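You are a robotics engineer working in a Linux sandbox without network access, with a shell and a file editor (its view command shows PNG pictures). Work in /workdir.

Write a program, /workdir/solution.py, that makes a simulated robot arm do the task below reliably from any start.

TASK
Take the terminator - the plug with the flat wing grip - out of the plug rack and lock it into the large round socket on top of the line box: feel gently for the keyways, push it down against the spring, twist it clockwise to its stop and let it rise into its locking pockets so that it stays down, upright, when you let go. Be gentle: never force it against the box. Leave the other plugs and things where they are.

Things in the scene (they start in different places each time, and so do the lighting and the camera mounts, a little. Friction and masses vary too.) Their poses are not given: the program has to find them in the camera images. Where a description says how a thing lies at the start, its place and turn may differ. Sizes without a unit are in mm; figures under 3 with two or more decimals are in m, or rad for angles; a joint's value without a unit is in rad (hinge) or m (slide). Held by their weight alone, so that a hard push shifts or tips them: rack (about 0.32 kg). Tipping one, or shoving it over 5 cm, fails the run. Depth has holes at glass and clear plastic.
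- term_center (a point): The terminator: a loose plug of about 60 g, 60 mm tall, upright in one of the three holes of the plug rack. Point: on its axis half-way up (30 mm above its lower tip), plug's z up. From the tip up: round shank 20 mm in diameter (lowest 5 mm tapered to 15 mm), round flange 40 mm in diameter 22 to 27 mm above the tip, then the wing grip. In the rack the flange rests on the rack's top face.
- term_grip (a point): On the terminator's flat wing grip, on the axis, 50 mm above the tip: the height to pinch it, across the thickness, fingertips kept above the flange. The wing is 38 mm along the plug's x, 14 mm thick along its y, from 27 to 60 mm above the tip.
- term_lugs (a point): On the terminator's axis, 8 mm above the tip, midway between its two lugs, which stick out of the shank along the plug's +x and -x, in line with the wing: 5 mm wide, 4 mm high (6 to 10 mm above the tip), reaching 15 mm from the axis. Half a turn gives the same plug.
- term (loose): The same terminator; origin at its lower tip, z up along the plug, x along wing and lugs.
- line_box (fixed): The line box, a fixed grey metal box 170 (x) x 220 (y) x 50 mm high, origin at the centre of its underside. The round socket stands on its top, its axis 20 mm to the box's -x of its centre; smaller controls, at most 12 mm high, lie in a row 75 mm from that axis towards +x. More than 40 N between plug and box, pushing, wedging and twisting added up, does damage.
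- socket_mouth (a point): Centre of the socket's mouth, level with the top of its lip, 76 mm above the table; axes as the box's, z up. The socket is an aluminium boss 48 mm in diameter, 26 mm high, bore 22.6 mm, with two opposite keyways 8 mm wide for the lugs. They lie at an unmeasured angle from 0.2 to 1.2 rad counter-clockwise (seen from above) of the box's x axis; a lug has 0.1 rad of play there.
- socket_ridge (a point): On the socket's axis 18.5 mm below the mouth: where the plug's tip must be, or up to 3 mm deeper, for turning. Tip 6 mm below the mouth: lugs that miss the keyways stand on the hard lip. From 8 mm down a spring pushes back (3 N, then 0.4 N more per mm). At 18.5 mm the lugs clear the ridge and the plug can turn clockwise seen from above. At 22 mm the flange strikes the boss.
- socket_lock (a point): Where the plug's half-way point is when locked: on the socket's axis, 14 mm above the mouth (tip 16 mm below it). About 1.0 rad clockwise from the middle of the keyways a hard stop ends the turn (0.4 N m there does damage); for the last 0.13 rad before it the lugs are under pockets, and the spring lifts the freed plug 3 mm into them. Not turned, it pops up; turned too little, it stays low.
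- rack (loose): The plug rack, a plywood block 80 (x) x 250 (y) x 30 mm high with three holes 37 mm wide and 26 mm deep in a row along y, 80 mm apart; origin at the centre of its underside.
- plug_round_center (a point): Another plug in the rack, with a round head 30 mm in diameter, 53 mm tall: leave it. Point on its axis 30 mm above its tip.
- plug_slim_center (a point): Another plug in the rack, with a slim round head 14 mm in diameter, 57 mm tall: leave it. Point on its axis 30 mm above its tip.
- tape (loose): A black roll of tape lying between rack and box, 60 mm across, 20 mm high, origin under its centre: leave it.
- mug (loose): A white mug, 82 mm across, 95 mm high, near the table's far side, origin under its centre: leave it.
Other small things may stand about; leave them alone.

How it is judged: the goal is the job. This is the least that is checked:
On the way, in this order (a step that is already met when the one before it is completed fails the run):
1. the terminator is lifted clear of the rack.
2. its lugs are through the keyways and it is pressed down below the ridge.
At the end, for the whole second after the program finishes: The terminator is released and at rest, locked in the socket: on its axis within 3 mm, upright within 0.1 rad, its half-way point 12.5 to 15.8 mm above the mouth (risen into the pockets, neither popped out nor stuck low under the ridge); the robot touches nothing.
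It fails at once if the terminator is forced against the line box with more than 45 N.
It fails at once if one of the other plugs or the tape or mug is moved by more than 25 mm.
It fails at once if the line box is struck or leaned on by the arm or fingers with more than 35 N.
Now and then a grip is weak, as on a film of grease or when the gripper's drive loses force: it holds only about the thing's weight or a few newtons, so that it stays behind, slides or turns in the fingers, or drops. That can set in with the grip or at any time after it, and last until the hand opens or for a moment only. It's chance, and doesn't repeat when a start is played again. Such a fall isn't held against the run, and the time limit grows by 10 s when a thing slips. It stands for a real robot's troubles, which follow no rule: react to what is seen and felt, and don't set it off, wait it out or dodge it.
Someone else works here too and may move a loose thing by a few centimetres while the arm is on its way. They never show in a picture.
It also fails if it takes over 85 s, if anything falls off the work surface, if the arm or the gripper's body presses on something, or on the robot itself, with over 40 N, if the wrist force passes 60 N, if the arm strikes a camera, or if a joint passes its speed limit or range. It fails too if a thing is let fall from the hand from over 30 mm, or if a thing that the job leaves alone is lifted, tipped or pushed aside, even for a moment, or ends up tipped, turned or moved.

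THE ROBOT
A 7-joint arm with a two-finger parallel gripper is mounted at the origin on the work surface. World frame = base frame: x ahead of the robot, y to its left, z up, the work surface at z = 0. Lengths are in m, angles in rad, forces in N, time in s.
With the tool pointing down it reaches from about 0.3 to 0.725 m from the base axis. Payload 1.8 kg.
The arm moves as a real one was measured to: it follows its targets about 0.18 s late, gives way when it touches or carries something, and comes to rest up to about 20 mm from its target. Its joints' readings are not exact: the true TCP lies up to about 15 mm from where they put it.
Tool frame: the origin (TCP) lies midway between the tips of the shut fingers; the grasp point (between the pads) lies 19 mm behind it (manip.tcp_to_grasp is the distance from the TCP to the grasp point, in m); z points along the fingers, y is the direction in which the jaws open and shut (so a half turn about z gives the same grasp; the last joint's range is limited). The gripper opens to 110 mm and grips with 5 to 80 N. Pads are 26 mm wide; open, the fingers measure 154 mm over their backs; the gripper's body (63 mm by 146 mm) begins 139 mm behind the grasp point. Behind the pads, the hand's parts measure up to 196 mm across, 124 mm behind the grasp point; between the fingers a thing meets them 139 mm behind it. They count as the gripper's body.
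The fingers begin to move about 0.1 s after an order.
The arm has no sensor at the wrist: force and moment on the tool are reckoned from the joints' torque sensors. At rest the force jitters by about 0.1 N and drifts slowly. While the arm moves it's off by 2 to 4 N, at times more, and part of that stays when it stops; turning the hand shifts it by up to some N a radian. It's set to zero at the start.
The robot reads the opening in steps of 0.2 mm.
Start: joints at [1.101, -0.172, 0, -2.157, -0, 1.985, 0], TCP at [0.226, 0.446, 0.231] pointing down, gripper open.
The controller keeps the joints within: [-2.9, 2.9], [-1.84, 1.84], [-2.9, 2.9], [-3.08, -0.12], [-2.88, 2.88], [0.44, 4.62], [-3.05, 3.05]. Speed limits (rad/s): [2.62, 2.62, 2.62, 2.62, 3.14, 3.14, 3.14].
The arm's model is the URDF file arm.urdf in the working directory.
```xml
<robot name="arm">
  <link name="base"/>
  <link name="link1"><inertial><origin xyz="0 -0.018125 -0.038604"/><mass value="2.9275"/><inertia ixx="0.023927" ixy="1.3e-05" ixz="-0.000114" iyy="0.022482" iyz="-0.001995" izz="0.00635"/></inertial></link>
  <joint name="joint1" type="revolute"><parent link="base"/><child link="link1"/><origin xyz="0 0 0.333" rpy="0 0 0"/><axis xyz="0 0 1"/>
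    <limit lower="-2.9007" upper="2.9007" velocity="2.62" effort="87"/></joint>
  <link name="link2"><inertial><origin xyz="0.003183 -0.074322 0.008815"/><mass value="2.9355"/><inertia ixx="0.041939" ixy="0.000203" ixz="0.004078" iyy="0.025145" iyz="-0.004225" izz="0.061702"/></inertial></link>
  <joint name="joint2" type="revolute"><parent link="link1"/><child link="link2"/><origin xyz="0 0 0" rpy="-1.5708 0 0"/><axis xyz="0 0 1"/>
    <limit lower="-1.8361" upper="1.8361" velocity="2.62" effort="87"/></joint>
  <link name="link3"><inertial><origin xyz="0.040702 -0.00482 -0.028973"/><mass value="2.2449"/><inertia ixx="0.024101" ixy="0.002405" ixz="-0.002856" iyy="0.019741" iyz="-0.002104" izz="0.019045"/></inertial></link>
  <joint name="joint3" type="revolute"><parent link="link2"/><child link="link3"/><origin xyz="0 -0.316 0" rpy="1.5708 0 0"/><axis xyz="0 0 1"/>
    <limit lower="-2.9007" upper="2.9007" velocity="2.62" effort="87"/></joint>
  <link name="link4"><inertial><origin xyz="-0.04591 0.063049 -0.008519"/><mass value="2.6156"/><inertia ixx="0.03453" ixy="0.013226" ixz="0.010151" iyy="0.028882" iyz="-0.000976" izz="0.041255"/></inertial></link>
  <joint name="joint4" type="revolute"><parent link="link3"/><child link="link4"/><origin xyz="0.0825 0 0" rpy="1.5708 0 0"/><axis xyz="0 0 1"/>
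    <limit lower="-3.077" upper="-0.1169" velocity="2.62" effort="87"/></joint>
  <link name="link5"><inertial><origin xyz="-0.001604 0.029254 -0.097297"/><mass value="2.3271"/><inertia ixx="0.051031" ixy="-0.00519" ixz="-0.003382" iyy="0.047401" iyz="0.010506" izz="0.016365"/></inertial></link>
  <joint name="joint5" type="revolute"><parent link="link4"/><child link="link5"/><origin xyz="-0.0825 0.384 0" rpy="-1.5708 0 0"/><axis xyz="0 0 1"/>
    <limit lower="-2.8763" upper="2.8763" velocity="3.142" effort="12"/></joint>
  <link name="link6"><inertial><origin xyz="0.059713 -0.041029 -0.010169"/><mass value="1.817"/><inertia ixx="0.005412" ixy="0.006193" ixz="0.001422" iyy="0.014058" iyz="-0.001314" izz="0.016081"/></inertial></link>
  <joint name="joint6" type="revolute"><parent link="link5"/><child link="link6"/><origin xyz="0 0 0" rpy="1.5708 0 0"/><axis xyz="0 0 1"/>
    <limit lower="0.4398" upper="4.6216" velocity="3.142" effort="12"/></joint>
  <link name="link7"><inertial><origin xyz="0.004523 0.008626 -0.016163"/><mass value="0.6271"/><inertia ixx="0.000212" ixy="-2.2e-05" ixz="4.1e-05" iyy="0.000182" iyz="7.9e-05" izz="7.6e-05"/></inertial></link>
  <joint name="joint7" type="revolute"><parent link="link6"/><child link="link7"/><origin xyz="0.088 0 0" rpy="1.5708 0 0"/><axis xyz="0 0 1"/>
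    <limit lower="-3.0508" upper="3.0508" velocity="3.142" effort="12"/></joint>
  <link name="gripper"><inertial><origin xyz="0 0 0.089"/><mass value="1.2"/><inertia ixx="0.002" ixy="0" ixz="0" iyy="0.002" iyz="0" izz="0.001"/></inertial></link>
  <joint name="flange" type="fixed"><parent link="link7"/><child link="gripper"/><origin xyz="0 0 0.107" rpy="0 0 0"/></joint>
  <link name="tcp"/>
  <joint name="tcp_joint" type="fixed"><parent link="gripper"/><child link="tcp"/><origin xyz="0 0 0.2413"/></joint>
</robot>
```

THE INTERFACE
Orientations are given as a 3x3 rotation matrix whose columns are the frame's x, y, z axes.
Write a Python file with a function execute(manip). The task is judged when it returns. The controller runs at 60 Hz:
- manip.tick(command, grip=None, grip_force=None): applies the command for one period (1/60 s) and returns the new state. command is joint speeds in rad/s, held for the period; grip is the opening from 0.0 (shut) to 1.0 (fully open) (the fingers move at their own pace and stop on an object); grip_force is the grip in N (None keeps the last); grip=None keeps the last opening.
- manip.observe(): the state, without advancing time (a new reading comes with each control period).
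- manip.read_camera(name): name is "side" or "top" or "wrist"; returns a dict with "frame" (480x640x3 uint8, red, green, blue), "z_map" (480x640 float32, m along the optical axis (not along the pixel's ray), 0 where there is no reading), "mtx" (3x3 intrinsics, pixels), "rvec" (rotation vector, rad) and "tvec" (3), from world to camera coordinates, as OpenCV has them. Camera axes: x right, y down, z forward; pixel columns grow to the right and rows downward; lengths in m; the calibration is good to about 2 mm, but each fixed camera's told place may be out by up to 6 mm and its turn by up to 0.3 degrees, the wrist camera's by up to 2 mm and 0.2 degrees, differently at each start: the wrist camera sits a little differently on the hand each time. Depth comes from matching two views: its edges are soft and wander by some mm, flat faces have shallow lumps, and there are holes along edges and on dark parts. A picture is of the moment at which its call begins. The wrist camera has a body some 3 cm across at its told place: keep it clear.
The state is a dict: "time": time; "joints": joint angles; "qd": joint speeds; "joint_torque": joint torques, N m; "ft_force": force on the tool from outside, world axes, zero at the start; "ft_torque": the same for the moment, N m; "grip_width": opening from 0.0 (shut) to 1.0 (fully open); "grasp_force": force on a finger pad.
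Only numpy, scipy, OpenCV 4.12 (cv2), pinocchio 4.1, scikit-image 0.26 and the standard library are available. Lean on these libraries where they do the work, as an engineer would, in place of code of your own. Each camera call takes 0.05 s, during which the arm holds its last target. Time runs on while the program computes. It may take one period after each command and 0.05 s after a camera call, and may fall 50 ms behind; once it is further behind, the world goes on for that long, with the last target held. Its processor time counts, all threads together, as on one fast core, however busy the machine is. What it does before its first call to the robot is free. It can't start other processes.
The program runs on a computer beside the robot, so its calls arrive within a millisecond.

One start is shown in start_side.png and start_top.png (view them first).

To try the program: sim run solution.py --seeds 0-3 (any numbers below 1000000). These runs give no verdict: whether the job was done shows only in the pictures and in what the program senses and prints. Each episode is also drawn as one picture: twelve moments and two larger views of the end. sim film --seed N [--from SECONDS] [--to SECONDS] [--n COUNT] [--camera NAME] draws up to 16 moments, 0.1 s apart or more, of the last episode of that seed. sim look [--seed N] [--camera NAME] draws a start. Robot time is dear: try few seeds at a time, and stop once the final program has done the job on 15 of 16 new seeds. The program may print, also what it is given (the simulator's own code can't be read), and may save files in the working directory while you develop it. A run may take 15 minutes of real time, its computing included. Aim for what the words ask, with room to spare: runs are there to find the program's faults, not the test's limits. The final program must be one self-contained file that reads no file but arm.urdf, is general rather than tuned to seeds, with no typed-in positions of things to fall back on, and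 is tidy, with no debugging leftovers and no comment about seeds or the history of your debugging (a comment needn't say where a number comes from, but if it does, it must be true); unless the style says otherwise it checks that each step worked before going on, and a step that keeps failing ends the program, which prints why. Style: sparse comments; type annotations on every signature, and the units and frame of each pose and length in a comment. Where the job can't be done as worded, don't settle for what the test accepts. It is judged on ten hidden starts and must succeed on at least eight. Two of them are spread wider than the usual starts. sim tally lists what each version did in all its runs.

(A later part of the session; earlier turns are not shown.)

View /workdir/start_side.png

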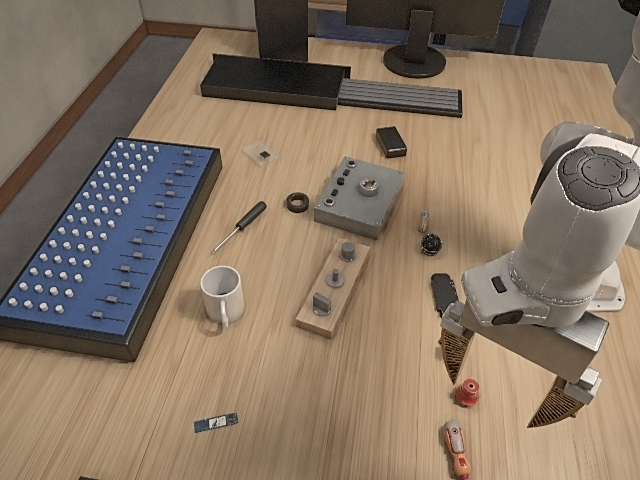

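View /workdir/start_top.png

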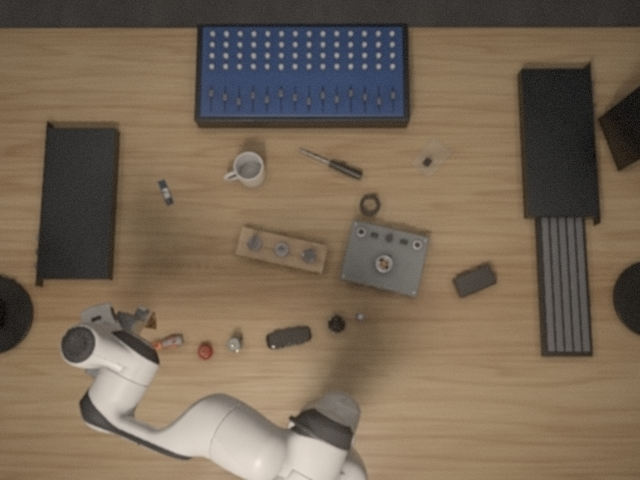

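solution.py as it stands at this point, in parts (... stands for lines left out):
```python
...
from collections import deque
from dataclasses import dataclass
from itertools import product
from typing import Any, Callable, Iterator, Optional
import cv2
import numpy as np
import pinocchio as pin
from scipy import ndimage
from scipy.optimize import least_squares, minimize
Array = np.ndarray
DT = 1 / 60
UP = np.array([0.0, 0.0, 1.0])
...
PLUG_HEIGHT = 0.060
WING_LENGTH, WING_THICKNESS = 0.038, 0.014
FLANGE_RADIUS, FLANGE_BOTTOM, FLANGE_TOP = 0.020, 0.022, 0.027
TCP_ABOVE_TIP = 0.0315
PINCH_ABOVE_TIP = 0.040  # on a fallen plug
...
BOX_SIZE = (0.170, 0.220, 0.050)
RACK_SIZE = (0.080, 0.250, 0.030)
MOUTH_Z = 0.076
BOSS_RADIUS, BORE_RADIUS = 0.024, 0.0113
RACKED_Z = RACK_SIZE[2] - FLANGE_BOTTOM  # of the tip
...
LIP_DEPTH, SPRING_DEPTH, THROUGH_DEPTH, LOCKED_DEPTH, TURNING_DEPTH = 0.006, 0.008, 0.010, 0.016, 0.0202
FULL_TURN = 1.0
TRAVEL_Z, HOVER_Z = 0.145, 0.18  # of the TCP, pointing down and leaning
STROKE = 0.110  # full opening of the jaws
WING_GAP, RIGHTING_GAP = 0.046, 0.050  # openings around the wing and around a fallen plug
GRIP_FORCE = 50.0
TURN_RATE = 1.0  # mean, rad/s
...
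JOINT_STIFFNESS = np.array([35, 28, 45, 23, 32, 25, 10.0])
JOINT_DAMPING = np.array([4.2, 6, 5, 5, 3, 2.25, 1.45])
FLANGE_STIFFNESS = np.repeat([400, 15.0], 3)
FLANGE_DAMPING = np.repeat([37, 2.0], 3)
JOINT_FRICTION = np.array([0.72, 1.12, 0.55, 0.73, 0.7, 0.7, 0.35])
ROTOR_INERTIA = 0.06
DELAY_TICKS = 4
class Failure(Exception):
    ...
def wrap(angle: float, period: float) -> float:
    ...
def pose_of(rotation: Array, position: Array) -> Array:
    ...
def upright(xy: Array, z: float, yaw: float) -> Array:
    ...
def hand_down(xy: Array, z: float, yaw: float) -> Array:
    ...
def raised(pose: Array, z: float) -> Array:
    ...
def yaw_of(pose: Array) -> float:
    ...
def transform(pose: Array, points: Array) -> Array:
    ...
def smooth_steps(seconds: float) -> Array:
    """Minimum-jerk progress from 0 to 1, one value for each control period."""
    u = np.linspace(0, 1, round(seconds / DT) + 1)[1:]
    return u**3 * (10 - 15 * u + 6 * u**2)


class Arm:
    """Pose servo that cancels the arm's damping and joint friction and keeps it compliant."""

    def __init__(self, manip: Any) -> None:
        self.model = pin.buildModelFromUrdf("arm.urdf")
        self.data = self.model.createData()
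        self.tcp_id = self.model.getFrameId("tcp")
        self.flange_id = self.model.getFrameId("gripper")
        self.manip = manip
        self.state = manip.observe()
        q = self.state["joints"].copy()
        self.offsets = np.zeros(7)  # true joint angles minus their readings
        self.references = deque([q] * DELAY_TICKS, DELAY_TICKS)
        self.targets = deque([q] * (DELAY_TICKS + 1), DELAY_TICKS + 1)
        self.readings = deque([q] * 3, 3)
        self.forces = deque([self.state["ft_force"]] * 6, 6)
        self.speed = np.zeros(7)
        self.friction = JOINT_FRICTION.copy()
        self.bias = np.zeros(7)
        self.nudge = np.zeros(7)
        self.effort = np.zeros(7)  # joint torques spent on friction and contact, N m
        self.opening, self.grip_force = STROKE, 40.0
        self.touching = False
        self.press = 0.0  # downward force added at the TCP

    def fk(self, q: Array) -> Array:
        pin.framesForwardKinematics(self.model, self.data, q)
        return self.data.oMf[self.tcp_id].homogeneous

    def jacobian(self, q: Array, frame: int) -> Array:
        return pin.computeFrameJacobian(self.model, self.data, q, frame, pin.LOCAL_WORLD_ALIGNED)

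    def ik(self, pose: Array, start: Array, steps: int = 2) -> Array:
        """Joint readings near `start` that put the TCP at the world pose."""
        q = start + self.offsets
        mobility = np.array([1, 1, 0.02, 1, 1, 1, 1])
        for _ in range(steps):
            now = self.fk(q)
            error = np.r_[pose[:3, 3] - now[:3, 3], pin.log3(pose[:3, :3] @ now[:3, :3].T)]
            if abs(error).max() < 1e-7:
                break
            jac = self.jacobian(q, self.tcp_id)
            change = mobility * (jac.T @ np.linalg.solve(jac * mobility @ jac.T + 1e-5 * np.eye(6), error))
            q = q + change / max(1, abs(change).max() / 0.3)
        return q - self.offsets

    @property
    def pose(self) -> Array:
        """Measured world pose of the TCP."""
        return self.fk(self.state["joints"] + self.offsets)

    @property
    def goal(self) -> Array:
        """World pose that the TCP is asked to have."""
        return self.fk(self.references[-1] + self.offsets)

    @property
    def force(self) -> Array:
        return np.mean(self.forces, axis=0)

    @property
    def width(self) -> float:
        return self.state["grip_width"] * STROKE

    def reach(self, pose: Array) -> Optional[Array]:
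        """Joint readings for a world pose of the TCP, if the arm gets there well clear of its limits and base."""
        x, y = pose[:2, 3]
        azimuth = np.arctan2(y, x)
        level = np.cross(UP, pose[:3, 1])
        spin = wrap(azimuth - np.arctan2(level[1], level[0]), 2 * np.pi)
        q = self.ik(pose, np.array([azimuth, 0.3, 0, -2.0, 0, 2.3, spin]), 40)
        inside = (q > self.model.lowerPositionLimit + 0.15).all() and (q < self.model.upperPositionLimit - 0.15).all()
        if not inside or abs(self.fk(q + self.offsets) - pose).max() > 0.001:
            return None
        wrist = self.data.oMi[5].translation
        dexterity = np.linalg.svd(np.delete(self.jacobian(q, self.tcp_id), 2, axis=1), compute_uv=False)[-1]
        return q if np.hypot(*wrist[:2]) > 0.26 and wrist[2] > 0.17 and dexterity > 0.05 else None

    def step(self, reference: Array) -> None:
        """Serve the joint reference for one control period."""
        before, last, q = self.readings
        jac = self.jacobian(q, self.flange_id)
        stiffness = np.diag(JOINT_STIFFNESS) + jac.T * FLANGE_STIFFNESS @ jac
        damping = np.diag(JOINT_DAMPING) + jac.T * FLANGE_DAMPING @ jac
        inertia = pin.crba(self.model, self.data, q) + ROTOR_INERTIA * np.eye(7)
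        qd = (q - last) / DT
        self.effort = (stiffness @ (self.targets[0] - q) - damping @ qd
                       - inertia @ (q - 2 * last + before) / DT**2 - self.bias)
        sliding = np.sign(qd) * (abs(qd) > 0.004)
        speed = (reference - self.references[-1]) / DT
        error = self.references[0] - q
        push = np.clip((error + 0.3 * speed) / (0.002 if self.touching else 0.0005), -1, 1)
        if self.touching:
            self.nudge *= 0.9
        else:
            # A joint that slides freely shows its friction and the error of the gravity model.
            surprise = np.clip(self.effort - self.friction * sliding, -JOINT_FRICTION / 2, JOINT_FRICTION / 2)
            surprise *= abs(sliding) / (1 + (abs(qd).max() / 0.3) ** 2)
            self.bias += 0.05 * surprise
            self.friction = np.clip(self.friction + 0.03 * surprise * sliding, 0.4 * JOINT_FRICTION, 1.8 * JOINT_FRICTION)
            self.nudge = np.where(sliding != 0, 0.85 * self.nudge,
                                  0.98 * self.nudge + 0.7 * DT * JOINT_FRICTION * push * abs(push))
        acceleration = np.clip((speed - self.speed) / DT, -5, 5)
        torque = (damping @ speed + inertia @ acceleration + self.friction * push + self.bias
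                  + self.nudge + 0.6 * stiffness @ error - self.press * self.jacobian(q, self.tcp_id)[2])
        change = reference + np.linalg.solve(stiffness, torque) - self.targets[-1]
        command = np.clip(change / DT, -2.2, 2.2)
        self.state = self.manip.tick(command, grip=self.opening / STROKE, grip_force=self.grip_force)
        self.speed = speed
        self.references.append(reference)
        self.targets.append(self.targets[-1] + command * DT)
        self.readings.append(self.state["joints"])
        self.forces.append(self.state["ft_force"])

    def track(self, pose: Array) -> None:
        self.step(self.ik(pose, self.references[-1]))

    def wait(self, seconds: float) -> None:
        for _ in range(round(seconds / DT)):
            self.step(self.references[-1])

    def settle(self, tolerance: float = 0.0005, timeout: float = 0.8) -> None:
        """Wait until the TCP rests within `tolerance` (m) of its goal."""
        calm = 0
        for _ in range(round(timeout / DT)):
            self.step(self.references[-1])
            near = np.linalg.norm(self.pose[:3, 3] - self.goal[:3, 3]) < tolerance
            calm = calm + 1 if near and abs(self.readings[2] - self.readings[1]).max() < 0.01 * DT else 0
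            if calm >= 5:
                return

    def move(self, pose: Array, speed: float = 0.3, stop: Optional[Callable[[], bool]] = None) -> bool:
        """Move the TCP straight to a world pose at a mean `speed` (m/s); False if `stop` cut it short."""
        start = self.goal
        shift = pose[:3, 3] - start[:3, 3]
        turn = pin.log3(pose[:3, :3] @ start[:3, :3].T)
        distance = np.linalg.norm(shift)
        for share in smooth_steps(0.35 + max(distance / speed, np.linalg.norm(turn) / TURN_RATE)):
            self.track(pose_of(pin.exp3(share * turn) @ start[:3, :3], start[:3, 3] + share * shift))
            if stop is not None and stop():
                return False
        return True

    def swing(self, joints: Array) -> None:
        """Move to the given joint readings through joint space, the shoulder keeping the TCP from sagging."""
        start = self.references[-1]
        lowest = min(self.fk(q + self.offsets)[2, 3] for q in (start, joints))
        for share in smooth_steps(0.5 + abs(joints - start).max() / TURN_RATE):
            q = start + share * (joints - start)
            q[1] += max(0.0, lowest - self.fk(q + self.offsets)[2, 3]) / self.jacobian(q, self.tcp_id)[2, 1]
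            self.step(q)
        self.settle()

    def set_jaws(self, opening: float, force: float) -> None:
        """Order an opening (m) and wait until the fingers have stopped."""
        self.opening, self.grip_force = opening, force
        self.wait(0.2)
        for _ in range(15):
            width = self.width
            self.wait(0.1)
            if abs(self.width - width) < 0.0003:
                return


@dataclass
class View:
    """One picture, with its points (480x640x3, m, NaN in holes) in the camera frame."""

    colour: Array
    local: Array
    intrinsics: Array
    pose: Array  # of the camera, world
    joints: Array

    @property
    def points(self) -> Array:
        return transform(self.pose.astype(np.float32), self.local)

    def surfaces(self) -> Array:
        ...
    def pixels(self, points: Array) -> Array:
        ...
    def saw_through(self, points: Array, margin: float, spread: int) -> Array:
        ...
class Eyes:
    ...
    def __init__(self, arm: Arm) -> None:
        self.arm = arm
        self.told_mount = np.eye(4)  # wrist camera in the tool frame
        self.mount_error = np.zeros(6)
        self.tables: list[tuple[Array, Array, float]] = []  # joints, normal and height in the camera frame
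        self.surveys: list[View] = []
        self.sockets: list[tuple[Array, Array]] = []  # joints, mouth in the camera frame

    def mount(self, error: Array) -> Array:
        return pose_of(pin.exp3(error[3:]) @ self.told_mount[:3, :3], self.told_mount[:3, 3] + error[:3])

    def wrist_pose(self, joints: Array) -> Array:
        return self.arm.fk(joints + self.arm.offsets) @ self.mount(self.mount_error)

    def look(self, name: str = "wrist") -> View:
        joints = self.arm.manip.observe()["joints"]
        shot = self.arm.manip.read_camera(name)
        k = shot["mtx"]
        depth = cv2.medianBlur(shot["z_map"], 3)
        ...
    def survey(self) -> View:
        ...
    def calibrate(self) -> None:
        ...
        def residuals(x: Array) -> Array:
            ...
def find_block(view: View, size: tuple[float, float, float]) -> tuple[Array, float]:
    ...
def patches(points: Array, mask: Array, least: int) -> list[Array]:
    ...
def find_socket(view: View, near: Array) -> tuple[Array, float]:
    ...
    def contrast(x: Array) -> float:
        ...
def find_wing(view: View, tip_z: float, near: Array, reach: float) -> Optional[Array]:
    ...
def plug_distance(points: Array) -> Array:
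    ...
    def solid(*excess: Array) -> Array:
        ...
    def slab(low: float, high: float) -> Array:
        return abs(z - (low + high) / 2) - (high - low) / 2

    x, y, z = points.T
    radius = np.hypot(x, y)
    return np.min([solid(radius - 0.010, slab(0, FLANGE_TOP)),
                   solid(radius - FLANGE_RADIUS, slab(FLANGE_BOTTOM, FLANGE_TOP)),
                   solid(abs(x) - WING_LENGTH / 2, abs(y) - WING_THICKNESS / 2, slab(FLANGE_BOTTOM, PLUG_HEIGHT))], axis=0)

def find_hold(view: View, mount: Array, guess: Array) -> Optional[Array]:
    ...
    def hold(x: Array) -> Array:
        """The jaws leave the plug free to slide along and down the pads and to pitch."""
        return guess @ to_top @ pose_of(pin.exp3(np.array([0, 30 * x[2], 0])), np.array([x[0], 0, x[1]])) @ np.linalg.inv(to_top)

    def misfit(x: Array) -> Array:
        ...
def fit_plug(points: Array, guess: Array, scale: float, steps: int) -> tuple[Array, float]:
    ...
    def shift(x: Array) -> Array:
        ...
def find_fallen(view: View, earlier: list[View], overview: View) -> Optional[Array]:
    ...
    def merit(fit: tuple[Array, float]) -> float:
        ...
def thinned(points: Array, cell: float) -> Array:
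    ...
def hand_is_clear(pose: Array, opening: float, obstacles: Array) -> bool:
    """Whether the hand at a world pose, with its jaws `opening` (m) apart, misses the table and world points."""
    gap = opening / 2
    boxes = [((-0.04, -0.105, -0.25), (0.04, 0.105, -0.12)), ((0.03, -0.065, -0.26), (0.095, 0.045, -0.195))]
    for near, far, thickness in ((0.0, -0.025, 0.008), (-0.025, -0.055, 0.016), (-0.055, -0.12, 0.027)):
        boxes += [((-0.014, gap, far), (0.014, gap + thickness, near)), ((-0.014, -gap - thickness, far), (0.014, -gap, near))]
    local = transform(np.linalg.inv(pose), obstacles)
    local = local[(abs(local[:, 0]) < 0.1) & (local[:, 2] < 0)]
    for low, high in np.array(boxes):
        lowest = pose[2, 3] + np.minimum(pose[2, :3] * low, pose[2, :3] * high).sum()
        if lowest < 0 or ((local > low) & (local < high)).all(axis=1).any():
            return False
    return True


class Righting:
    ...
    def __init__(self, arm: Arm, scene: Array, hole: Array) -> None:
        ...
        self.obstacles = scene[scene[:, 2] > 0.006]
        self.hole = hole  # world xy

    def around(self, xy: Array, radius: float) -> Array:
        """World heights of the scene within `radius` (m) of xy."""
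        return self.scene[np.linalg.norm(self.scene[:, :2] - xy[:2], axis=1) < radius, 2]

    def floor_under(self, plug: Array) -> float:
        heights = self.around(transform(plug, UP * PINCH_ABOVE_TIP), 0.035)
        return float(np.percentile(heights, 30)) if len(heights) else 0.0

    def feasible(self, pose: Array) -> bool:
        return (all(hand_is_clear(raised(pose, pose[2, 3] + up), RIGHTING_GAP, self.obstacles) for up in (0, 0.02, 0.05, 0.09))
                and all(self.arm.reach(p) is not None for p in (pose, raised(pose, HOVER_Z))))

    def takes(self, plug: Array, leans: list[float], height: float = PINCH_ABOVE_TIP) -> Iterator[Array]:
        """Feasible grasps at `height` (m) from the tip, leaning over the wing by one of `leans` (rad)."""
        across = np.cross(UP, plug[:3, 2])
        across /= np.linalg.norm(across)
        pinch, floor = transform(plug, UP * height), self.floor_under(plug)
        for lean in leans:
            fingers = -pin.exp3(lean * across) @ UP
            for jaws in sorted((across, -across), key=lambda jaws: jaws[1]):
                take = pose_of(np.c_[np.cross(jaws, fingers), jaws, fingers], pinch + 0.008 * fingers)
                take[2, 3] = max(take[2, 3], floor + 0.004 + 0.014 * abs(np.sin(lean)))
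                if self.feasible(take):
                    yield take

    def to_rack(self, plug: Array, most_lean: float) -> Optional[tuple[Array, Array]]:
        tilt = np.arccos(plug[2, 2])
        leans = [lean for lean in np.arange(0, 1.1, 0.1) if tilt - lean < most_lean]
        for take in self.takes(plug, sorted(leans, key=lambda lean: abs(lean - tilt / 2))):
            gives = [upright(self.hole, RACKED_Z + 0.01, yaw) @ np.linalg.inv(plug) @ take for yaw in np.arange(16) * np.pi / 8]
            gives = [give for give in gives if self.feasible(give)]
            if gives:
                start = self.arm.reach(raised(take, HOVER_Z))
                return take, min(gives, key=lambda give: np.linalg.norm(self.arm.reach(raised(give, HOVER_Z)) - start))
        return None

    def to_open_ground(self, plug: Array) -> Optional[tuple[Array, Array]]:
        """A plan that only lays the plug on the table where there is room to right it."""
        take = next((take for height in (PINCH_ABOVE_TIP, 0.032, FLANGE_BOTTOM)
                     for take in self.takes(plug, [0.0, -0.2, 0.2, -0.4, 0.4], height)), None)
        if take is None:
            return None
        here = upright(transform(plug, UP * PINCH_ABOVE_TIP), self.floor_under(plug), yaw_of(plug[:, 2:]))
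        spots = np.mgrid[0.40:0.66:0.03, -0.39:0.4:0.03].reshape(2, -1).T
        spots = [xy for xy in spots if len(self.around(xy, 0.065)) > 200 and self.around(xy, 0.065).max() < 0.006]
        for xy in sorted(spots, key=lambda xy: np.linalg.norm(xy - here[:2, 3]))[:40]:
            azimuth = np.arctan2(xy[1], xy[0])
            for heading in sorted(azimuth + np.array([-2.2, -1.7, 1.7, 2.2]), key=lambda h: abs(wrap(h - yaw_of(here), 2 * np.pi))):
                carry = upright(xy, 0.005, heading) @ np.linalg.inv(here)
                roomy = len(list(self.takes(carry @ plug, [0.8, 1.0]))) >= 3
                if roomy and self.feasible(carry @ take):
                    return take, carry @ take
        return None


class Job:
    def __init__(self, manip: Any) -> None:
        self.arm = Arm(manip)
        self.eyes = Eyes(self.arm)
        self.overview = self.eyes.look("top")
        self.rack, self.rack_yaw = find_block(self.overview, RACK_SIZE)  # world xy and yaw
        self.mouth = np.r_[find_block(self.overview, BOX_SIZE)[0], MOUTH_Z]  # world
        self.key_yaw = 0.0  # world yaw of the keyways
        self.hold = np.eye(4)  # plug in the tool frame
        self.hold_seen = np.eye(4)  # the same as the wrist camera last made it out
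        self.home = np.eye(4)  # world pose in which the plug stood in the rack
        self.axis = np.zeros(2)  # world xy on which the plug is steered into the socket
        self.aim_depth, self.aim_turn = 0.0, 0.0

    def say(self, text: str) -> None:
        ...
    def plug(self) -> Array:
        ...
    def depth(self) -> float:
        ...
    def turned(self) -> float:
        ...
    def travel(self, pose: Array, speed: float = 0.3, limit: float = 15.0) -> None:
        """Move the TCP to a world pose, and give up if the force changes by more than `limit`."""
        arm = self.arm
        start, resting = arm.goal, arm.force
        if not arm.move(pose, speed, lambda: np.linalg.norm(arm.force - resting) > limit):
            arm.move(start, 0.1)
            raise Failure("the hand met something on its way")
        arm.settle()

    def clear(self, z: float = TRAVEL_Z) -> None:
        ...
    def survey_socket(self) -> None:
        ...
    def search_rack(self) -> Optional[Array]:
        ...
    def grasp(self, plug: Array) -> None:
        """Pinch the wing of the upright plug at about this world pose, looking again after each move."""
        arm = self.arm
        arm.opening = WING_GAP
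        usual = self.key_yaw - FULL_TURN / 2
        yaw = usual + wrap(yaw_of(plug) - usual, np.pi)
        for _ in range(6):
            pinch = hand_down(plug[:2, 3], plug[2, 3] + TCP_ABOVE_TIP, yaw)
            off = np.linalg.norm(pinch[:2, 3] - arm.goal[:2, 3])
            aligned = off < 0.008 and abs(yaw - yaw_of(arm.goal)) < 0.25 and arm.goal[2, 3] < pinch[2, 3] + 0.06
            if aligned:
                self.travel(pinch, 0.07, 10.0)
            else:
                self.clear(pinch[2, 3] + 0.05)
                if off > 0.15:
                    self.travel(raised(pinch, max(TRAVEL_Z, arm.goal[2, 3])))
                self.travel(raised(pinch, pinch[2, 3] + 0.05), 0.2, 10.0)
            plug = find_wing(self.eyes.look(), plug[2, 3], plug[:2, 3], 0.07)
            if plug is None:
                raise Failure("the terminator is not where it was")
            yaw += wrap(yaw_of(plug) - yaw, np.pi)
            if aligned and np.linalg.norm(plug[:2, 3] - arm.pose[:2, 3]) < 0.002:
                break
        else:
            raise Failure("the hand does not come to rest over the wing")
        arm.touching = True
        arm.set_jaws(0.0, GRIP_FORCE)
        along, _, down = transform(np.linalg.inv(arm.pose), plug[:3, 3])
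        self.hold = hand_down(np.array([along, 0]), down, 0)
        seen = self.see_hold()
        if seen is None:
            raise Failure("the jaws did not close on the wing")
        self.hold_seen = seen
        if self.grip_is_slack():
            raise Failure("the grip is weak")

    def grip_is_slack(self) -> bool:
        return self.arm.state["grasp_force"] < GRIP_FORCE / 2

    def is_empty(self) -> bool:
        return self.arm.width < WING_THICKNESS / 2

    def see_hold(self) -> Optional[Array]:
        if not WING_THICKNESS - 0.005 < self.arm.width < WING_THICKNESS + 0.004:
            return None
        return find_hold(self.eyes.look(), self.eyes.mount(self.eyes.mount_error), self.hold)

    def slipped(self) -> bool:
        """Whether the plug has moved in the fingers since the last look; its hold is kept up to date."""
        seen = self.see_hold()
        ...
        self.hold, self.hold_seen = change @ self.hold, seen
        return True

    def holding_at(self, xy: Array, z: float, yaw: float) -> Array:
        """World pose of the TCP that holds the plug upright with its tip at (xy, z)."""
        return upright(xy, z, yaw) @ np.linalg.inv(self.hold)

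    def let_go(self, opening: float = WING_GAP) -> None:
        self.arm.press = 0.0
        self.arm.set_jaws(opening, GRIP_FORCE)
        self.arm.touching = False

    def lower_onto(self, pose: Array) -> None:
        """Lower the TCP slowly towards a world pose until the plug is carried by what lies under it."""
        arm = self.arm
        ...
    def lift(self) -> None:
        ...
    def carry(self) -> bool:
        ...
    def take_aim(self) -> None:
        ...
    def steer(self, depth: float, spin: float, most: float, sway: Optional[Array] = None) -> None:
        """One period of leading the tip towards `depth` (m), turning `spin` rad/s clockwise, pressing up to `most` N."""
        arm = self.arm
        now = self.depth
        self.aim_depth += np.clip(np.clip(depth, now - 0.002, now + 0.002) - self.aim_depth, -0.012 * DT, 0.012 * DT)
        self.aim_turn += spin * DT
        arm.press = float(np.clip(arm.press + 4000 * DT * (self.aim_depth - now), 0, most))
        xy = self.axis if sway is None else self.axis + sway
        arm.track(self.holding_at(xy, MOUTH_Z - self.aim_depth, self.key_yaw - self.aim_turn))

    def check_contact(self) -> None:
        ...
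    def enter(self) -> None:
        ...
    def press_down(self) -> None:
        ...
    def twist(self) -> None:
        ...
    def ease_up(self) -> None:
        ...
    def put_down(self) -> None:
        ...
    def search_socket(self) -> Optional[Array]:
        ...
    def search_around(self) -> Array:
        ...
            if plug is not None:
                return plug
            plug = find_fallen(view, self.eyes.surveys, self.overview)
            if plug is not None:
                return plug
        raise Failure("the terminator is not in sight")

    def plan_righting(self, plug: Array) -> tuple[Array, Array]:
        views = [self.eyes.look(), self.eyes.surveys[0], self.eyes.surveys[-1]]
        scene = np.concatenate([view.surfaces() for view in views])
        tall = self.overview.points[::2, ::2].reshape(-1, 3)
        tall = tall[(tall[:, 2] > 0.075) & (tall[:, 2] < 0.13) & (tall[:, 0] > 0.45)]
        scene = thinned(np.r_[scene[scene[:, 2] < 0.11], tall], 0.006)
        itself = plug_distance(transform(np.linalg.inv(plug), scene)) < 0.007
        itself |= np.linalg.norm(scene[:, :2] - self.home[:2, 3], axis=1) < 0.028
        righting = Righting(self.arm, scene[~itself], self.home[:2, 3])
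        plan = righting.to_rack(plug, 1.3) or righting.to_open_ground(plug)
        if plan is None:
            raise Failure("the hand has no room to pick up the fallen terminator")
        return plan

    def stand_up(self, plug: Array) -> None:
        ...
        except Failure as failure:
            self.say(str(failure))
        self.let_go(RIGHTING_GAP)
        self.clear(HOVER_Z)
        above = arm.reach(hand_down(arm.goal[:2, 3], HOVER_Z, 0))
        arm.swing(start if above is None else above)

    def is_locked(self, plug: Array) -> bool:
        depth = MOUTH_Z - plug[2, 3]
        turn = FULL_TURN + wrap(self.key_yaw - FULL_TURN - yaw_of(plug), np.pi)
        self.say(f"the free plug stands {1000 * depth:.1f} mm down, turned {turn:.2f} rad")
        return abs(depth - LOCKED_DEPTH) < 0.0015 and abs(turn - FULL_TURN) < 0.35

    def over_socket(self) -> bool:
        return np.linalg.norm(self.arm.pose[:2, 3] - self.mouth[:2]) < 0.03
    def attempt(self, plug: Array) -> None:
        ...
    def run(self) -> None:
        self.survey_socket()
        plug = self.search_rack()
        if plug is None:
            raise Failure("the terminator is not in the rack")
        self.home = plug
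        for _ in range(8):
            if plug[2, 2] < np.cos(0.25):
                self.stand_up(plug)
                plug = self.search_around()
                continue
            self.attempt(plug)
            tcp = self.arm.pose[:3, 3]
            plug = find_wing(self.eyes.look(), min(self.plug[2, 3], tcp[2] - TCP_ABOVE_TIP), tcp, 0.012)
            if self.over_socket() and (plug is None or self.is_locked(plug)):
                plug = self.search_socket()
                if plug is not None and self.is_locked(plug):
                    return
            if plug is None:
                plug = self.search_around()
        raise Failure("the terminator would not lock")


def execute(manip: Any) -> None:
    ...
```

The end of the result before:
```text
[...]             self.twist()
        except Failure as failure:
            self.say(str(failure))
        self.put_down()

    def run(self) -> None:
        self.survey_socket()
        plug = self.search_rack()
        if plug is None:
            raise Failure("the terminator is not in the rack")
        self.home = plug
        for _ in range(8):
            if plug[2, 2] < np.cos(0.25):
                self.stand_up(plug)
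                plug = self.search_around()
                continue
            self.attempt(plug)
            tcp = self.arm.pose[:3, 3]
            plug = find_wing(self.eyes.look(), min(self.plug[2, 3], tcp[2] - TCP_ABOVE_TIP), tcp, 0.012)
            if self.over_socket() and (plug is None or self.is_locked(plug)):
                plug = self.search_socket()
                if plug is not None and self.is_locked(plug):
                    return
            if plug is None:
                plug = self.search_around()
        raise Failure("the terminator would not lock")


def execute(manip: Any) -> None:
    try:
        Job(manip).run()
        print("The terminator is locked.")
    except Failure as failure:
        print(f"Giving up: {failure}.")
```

```bash
cd /workdir; python3 - <<'E'
s=open('solution.py').read()
def rep(a,b):
    global s
    assert a in s,a
    s=s.replace(a,b)
rep('''        self.hold_seen = seen
        if self.grip''','''        self.hold_seen = seen
        if seen[:3, 2] @ self.hold[:3, 2] < np.cos(0.1):
            self.hold = seen
        if self.grip''')
rep('''        self.survey_socket()
        plug''','''        try:
            self.survey_socket()
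        except Failure as failure:
            self.say(str(failure))
            self.eyes.sockets.clear()
            self.survey_socket()
        plug''')
rep('''        self.aim_depth, self.aim_turn = 0.0, 0.0
''','''        self.aim_depth, self.aim_turn = 0.0, 0.0  # m below the mouth, rad clockwise from the keyways
''')
rep('class Job:\n','class Job:\n    """The task from survey to release, with the ways back from a weak grip."""\n\n')
rep('''world pose, and give up if the force changes by more than `limit`."""''','''world pose at `speed` m/s, and give up if the force changes by more than `limit` N."""''')
rep('''    def see_hold(self) -> Optional[Array]:
''','''    def see_hold(self) -> Optional[Array]:
        """Pose of the plug in the tool frame as the wrist camera sees it, if the jaws are on the wing."""
''')
rep('''opening: float = WING_GAP) -> None:
''','''opening: float = WING_GAP) -> None:
        """Stop pressing and open the jaws to `opening` (m)."""
''')
rep('''    def plan_righting(self, plug: Array) -> tuple[Array, Array]:
''','''    def plan_righting(self, plug: Array) -> tuple[Array, Array]:
        """World poses of the TCP for taking and giving up a fallen plug at this world pose."""
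''')
rep('''    def is_locked(self, plug: Array) -> bool:
''','''    def is_locked(self, plug: Array) -> bool:
        """Whether a released plug at this world pose sits in the pockets."""
''')
rep('''    def floor_under(self, plug: Array) -> float:
''','''    def floor_under(self, plug: Array) -> float:
        """World height of what the plug at this world pose lies on."""
''')
rep('''    def feasible(self, pose: Array) -> bool:
        return (all(hand_is_clear(raised(pose, pose[2, 3] + up), RIGHTING_GAP, self.obstacles) for up in (0, 0.02, 0.05, 0.09))
''','''    def feasible(self, pose: Array) -> bool:
        """Whether the TCP can come straight down to this world pose."""
        way = [raised(pose, pose[2, 3] + up) for up in (0, 0.02, 0.05, 0.09)]
        return (all(hand_is_clear(p, RIGHTING_GAP, self.obstacles) for p in way)
''')
rep('''most_lean: float) -> Optional[tuple[Array, Array]]:
''','''most_lean: float) -> Optional[tuple[Array, Array]]:
        """A plan that stands the plug in its hole with the hand leaning less than `most_lean` (rad)."""
''')
rep('''    def mount(self, error: Array) -> Array:
''','''    def mount(self, error: Array) -> Array:
        """Pose of the wrist camera in the tool frame, given its shift (m) and turn (rad) from the told one."""
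''')
rep('''    def wrist_pose(self, joints: Array) -> Array:
''','''    def wrist_pose(self, joints: Array) -> Array:
        """World pose of the wrist camera at these joint readings."""
''')
rep('''    def fk(self, q: Array) -> Array:
''','''    def fk(self, q: Array) -> Array:
        """World pose of the TCP at true joint angles."""
''')
rep('''    def track(self, pose: Array) -> None:
''','''    def track(self, pose: Array) -> None:
        """Serve a world pose of the TCP for one control period."""
''')
rep('''    def width(self) -> float:
''','''    def width(self) -> float:
        """Measured opening of the jaws, m."""
''')
rep('''    def points(self) -> Array:
''','''    def points(self) -> Array:
        """The points in the world frame."""
''')
rep('''    gap = opening / 2
''','''    gap = opening / 2
    # Corners in the tool frame, m: body, camera, then the tapering fingers.
''')
rep('''            self.friction = np.clip(self.friction + 0.03 * surprise * sliding, 0.4 * JOINT_FRICTION, 1.8 * JOINT_FRICTION)''','''            self.friction = np.clip(self.friction + 0.03 * surprise * sliding,
                                    0.4 * JOINT_FRICTION, 1.8 * JOINT_FRICTION)''')
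rep('''abs(y) - WING_THICKNESS / 2, slab(FLANGE_BOTTOM, PLUG_HEIGHT))], axis=0)''','''abs(y) - WING_THICKNESS / 2,
                         slab(FLANGE_BOTTOM, PLUG_HEIGHT))], axis=0)''')
rep('''        return guess @ to_top @ pose_of(pin.exp3(np.array([0, 30 * x[2], 0])), np.array([x[0], 0, x[1]])) @ np.linalg.inv(to_top)''','''        slip = pose_of(pin.exp3(np.array([0, 30 * x[2], 0])), np.array([x[0], 0, x[1]]))
        return guess @ to_top @ slip @ np.linalg.inv(to_top)''')
rep('''near)), ((-0.014, -gap - thickness''','''near)),
                  ((-0.014, -gap - thickness''')
rep('''@ np.linalg.inv(plug) @ take for yaw in''','''@ np.linalg.inv(plug) @ take
                     for yaw in''')
rep('''            azimuth = np.arctan2(xy[1], xy[0])
            for heading in sorted(azimuth + np.array([-2.2, -1.7, 1.7, 2.2]), key''','''            headings = np.arctan2(xy[1], xy[0]) + np.array([-2.2, -1.7, 1.7, 2.2])
            for heading in sorted(headings, key''')
rep('"""One period of leading the tip towards `depth` (m), turning `spin` rad/s clockwise, pressing up to `most` N."""','''"""Lead the tip towards `depth` (m) for one period, turning `spin` rad/s clockwise.

        It presses with up to `most` N; `sway` (m, world xy) moves it off the axis.
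        """''')
open('solution.py','w').write(s)
E
awk 'length>120{print FNR": "length}' solution.py; grep -n 'print(' solution.py; wc -l solution.py; sim run solution.py --seeds 1000-1007
```

```text
655:        print(f"{self.arm.state['time']:5.1f} s  {text}")
1060:        print("The terminator is locked.")
1062:        print(f"Giving up: {failure}.")
1062 solution.py
seed 1000: ran (30.5 s, 0.17 s of it while the program computed)
  peaks (forces smoothed over 0.04 s; joint_speed as a share of its limit): {'wrist_N': 7.37, 'joint_speed': 0.45}
  printed:
      6.1 s  socket at [0.528  0.3138], keyways at 1.01 rad
     25.5 s  the turn ends after 1.07 rad, 20.1 mm down
     27.7 s  the free plug stands 15.3 mm down, turned 1.03 rad
     29.1 s  the free plug stands 15.6 mm down, turned 1.02 rad
    The terminator is locked.
seed 1001: ran (29.8 s, 0.2 s of it while the program computed)
  peaks (forces smoothed over 0.04 s; joint_speed as a share of its limit): {'wrist_N': 7.56, 'joint_speed': 0.47}
  printed:
      6.7 s  socket at [ 0.5486 -0.246 ], keyways at 0.09 rad
     24.9 s  the turn ends after 1.07 rad, 20.3 mm down
     27.2 s  the free plug stands 15.7 mm down, turned 1.01 rad
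     28.4 s  the free plug stands 15.6 mm down, turned 1.04 rad
    The terminator is locked.
seed 1002: ran (28.87 s, 0.19 s of it while the program computed)
  peaks (forces smoothed over 0.04 s; joint_speed as a share of its limit): {'wrist_N': 8.13, 'joint_speed': 0.44}
  printed:
      6.2 s  socket at [0.5448 0.1884], keyways at 0.33 rad
     24.1 s  the turn ends after 1.08 rad, 20.3 mm down
     26.3 s  the free plug stands 16.0 mm down, turned 1.03 rad
     27.5 s  the free plug stands 15.8 mm down, turned 1.01 rad
    The terminator is locked.
seed 1003: ran (29.09 s, 0.19 s of it while the program computed)
  peaks (forces smoothed over 0.04 s; joint_speed as a share of its limit): {'wrist_N': 7.15, 'joint_speed': 0.47}
  printed:
      6.5 s  socket at [ 0.5518 -0.2678], keyways at 0.33 rad
     24.2 s  the turn ends after 1.07 rad, 20.2 mm down
     26.3 s  the free plug stands 15.7 mm down, turned 1.01 rad
     27.7 s  the free plug stands 15.5 mm down, turned 1.02 rad
    The terminator is locked.
seed 1004: ran (31.95 s, 0.15 s of it while the program computed)
  peaks (forces smoothed over 0.04 s; joint_speed as a share of its limit): {'wrist_N': 8.53, 'joint_speed': 0.65}
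  printed:
      6.3 s  socket at [ 0.5135 -0.1202], keyways at 0.60 rad
     12.7 s  the grip is weak
     26.9 s  the turn ends after 1.07 rad, 20.3 mm down
     29.3 s  the free plug stands 15.4 mm down, turned 1.02 rad
     30.6 s  the free plug stands 15.6 mm down, turned 1.01 rad
    The terminator is locked.
seed 1005: ran (29.38 s, 0.15 s of it while the program computed)
  peaks (forces smoothed over 0.04 s; joint_speed as a share of its limit): {'wrist_N': 7.91, 'joint_speed': 0.73}
  printed:
      6.7 s  socket at [ 0.4842 -0.2495], keyways at 1.04 rad
     24.3 s  the turn ends after 1.06 rad, 20.3 mm down
     26.7 s  the free plug stands 15.8 mm down, turned 1.02 rad
     28.0 s  the free plug stands 15.9 mm down, turned 1.03 rad
    The terminator is locked.
seed 1006: ran (29.3 s, 0.17 s of it while the program computed)
  peaks (forces smoothed over 0.04 s; joint_speed as a share of its limit): {'wrist_N': 7.14, 'joint_speed': 0.44}
  printed:
      5.7 s  socket at [0.5065 0.1874], keyways at 0.99 rad
     24.4 s  the turn ends after 1.07 rad, 20.2 mm down
     26.7 s  the free plug stands 15.3 mm down, turned 1.03 rad
     27.9 s  the free plug stands 15.4 mm down, turned 1.02 rad
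    The terminator is locked.
seed 1007: ran (28.32 s, 0.17 s of it while the program computed)
  peaks (forces smoothed over 0.04 s; joint_speed as a share of its limit): {'wrist_N': 6.87, 'joint_speed': 0.44}
  printed:
      5.5 s  socket at [0.4581 0.1659], keyways at 0.75 rad
     23.6 s  the turn ends after 1.07 rad, 20.2 mm down
     25.7 s  the free plug stands 15.8 mm down, turned 1.01 rad
     27.0 s  the free plug stands 15.8 mm down, turned 1.02 rad
    The terminator is locked.
seed 1000 drawn, picture: /workdir/pics/film_34_1000.png
seed 1001 drawn, picture: /workdir/pics/film_34_1001.png
seed 1002 drawn, picture: /workdir/pics/film_34_1002.png
seed 1003 drawn, picture: /workdir/pics/film_34_1003.png
seed 1004 drawn, picture: /workdir/pics/film_34_1004.png
seed 1005 drawn, picture: /workdir/pics/film_34_1005.png
seed 1006 drawn, picture: /workdir/pics/film_34_1006.png
seed 1007 drawn, picture: /workdir/pics/film_34_1007.png
8 run
```

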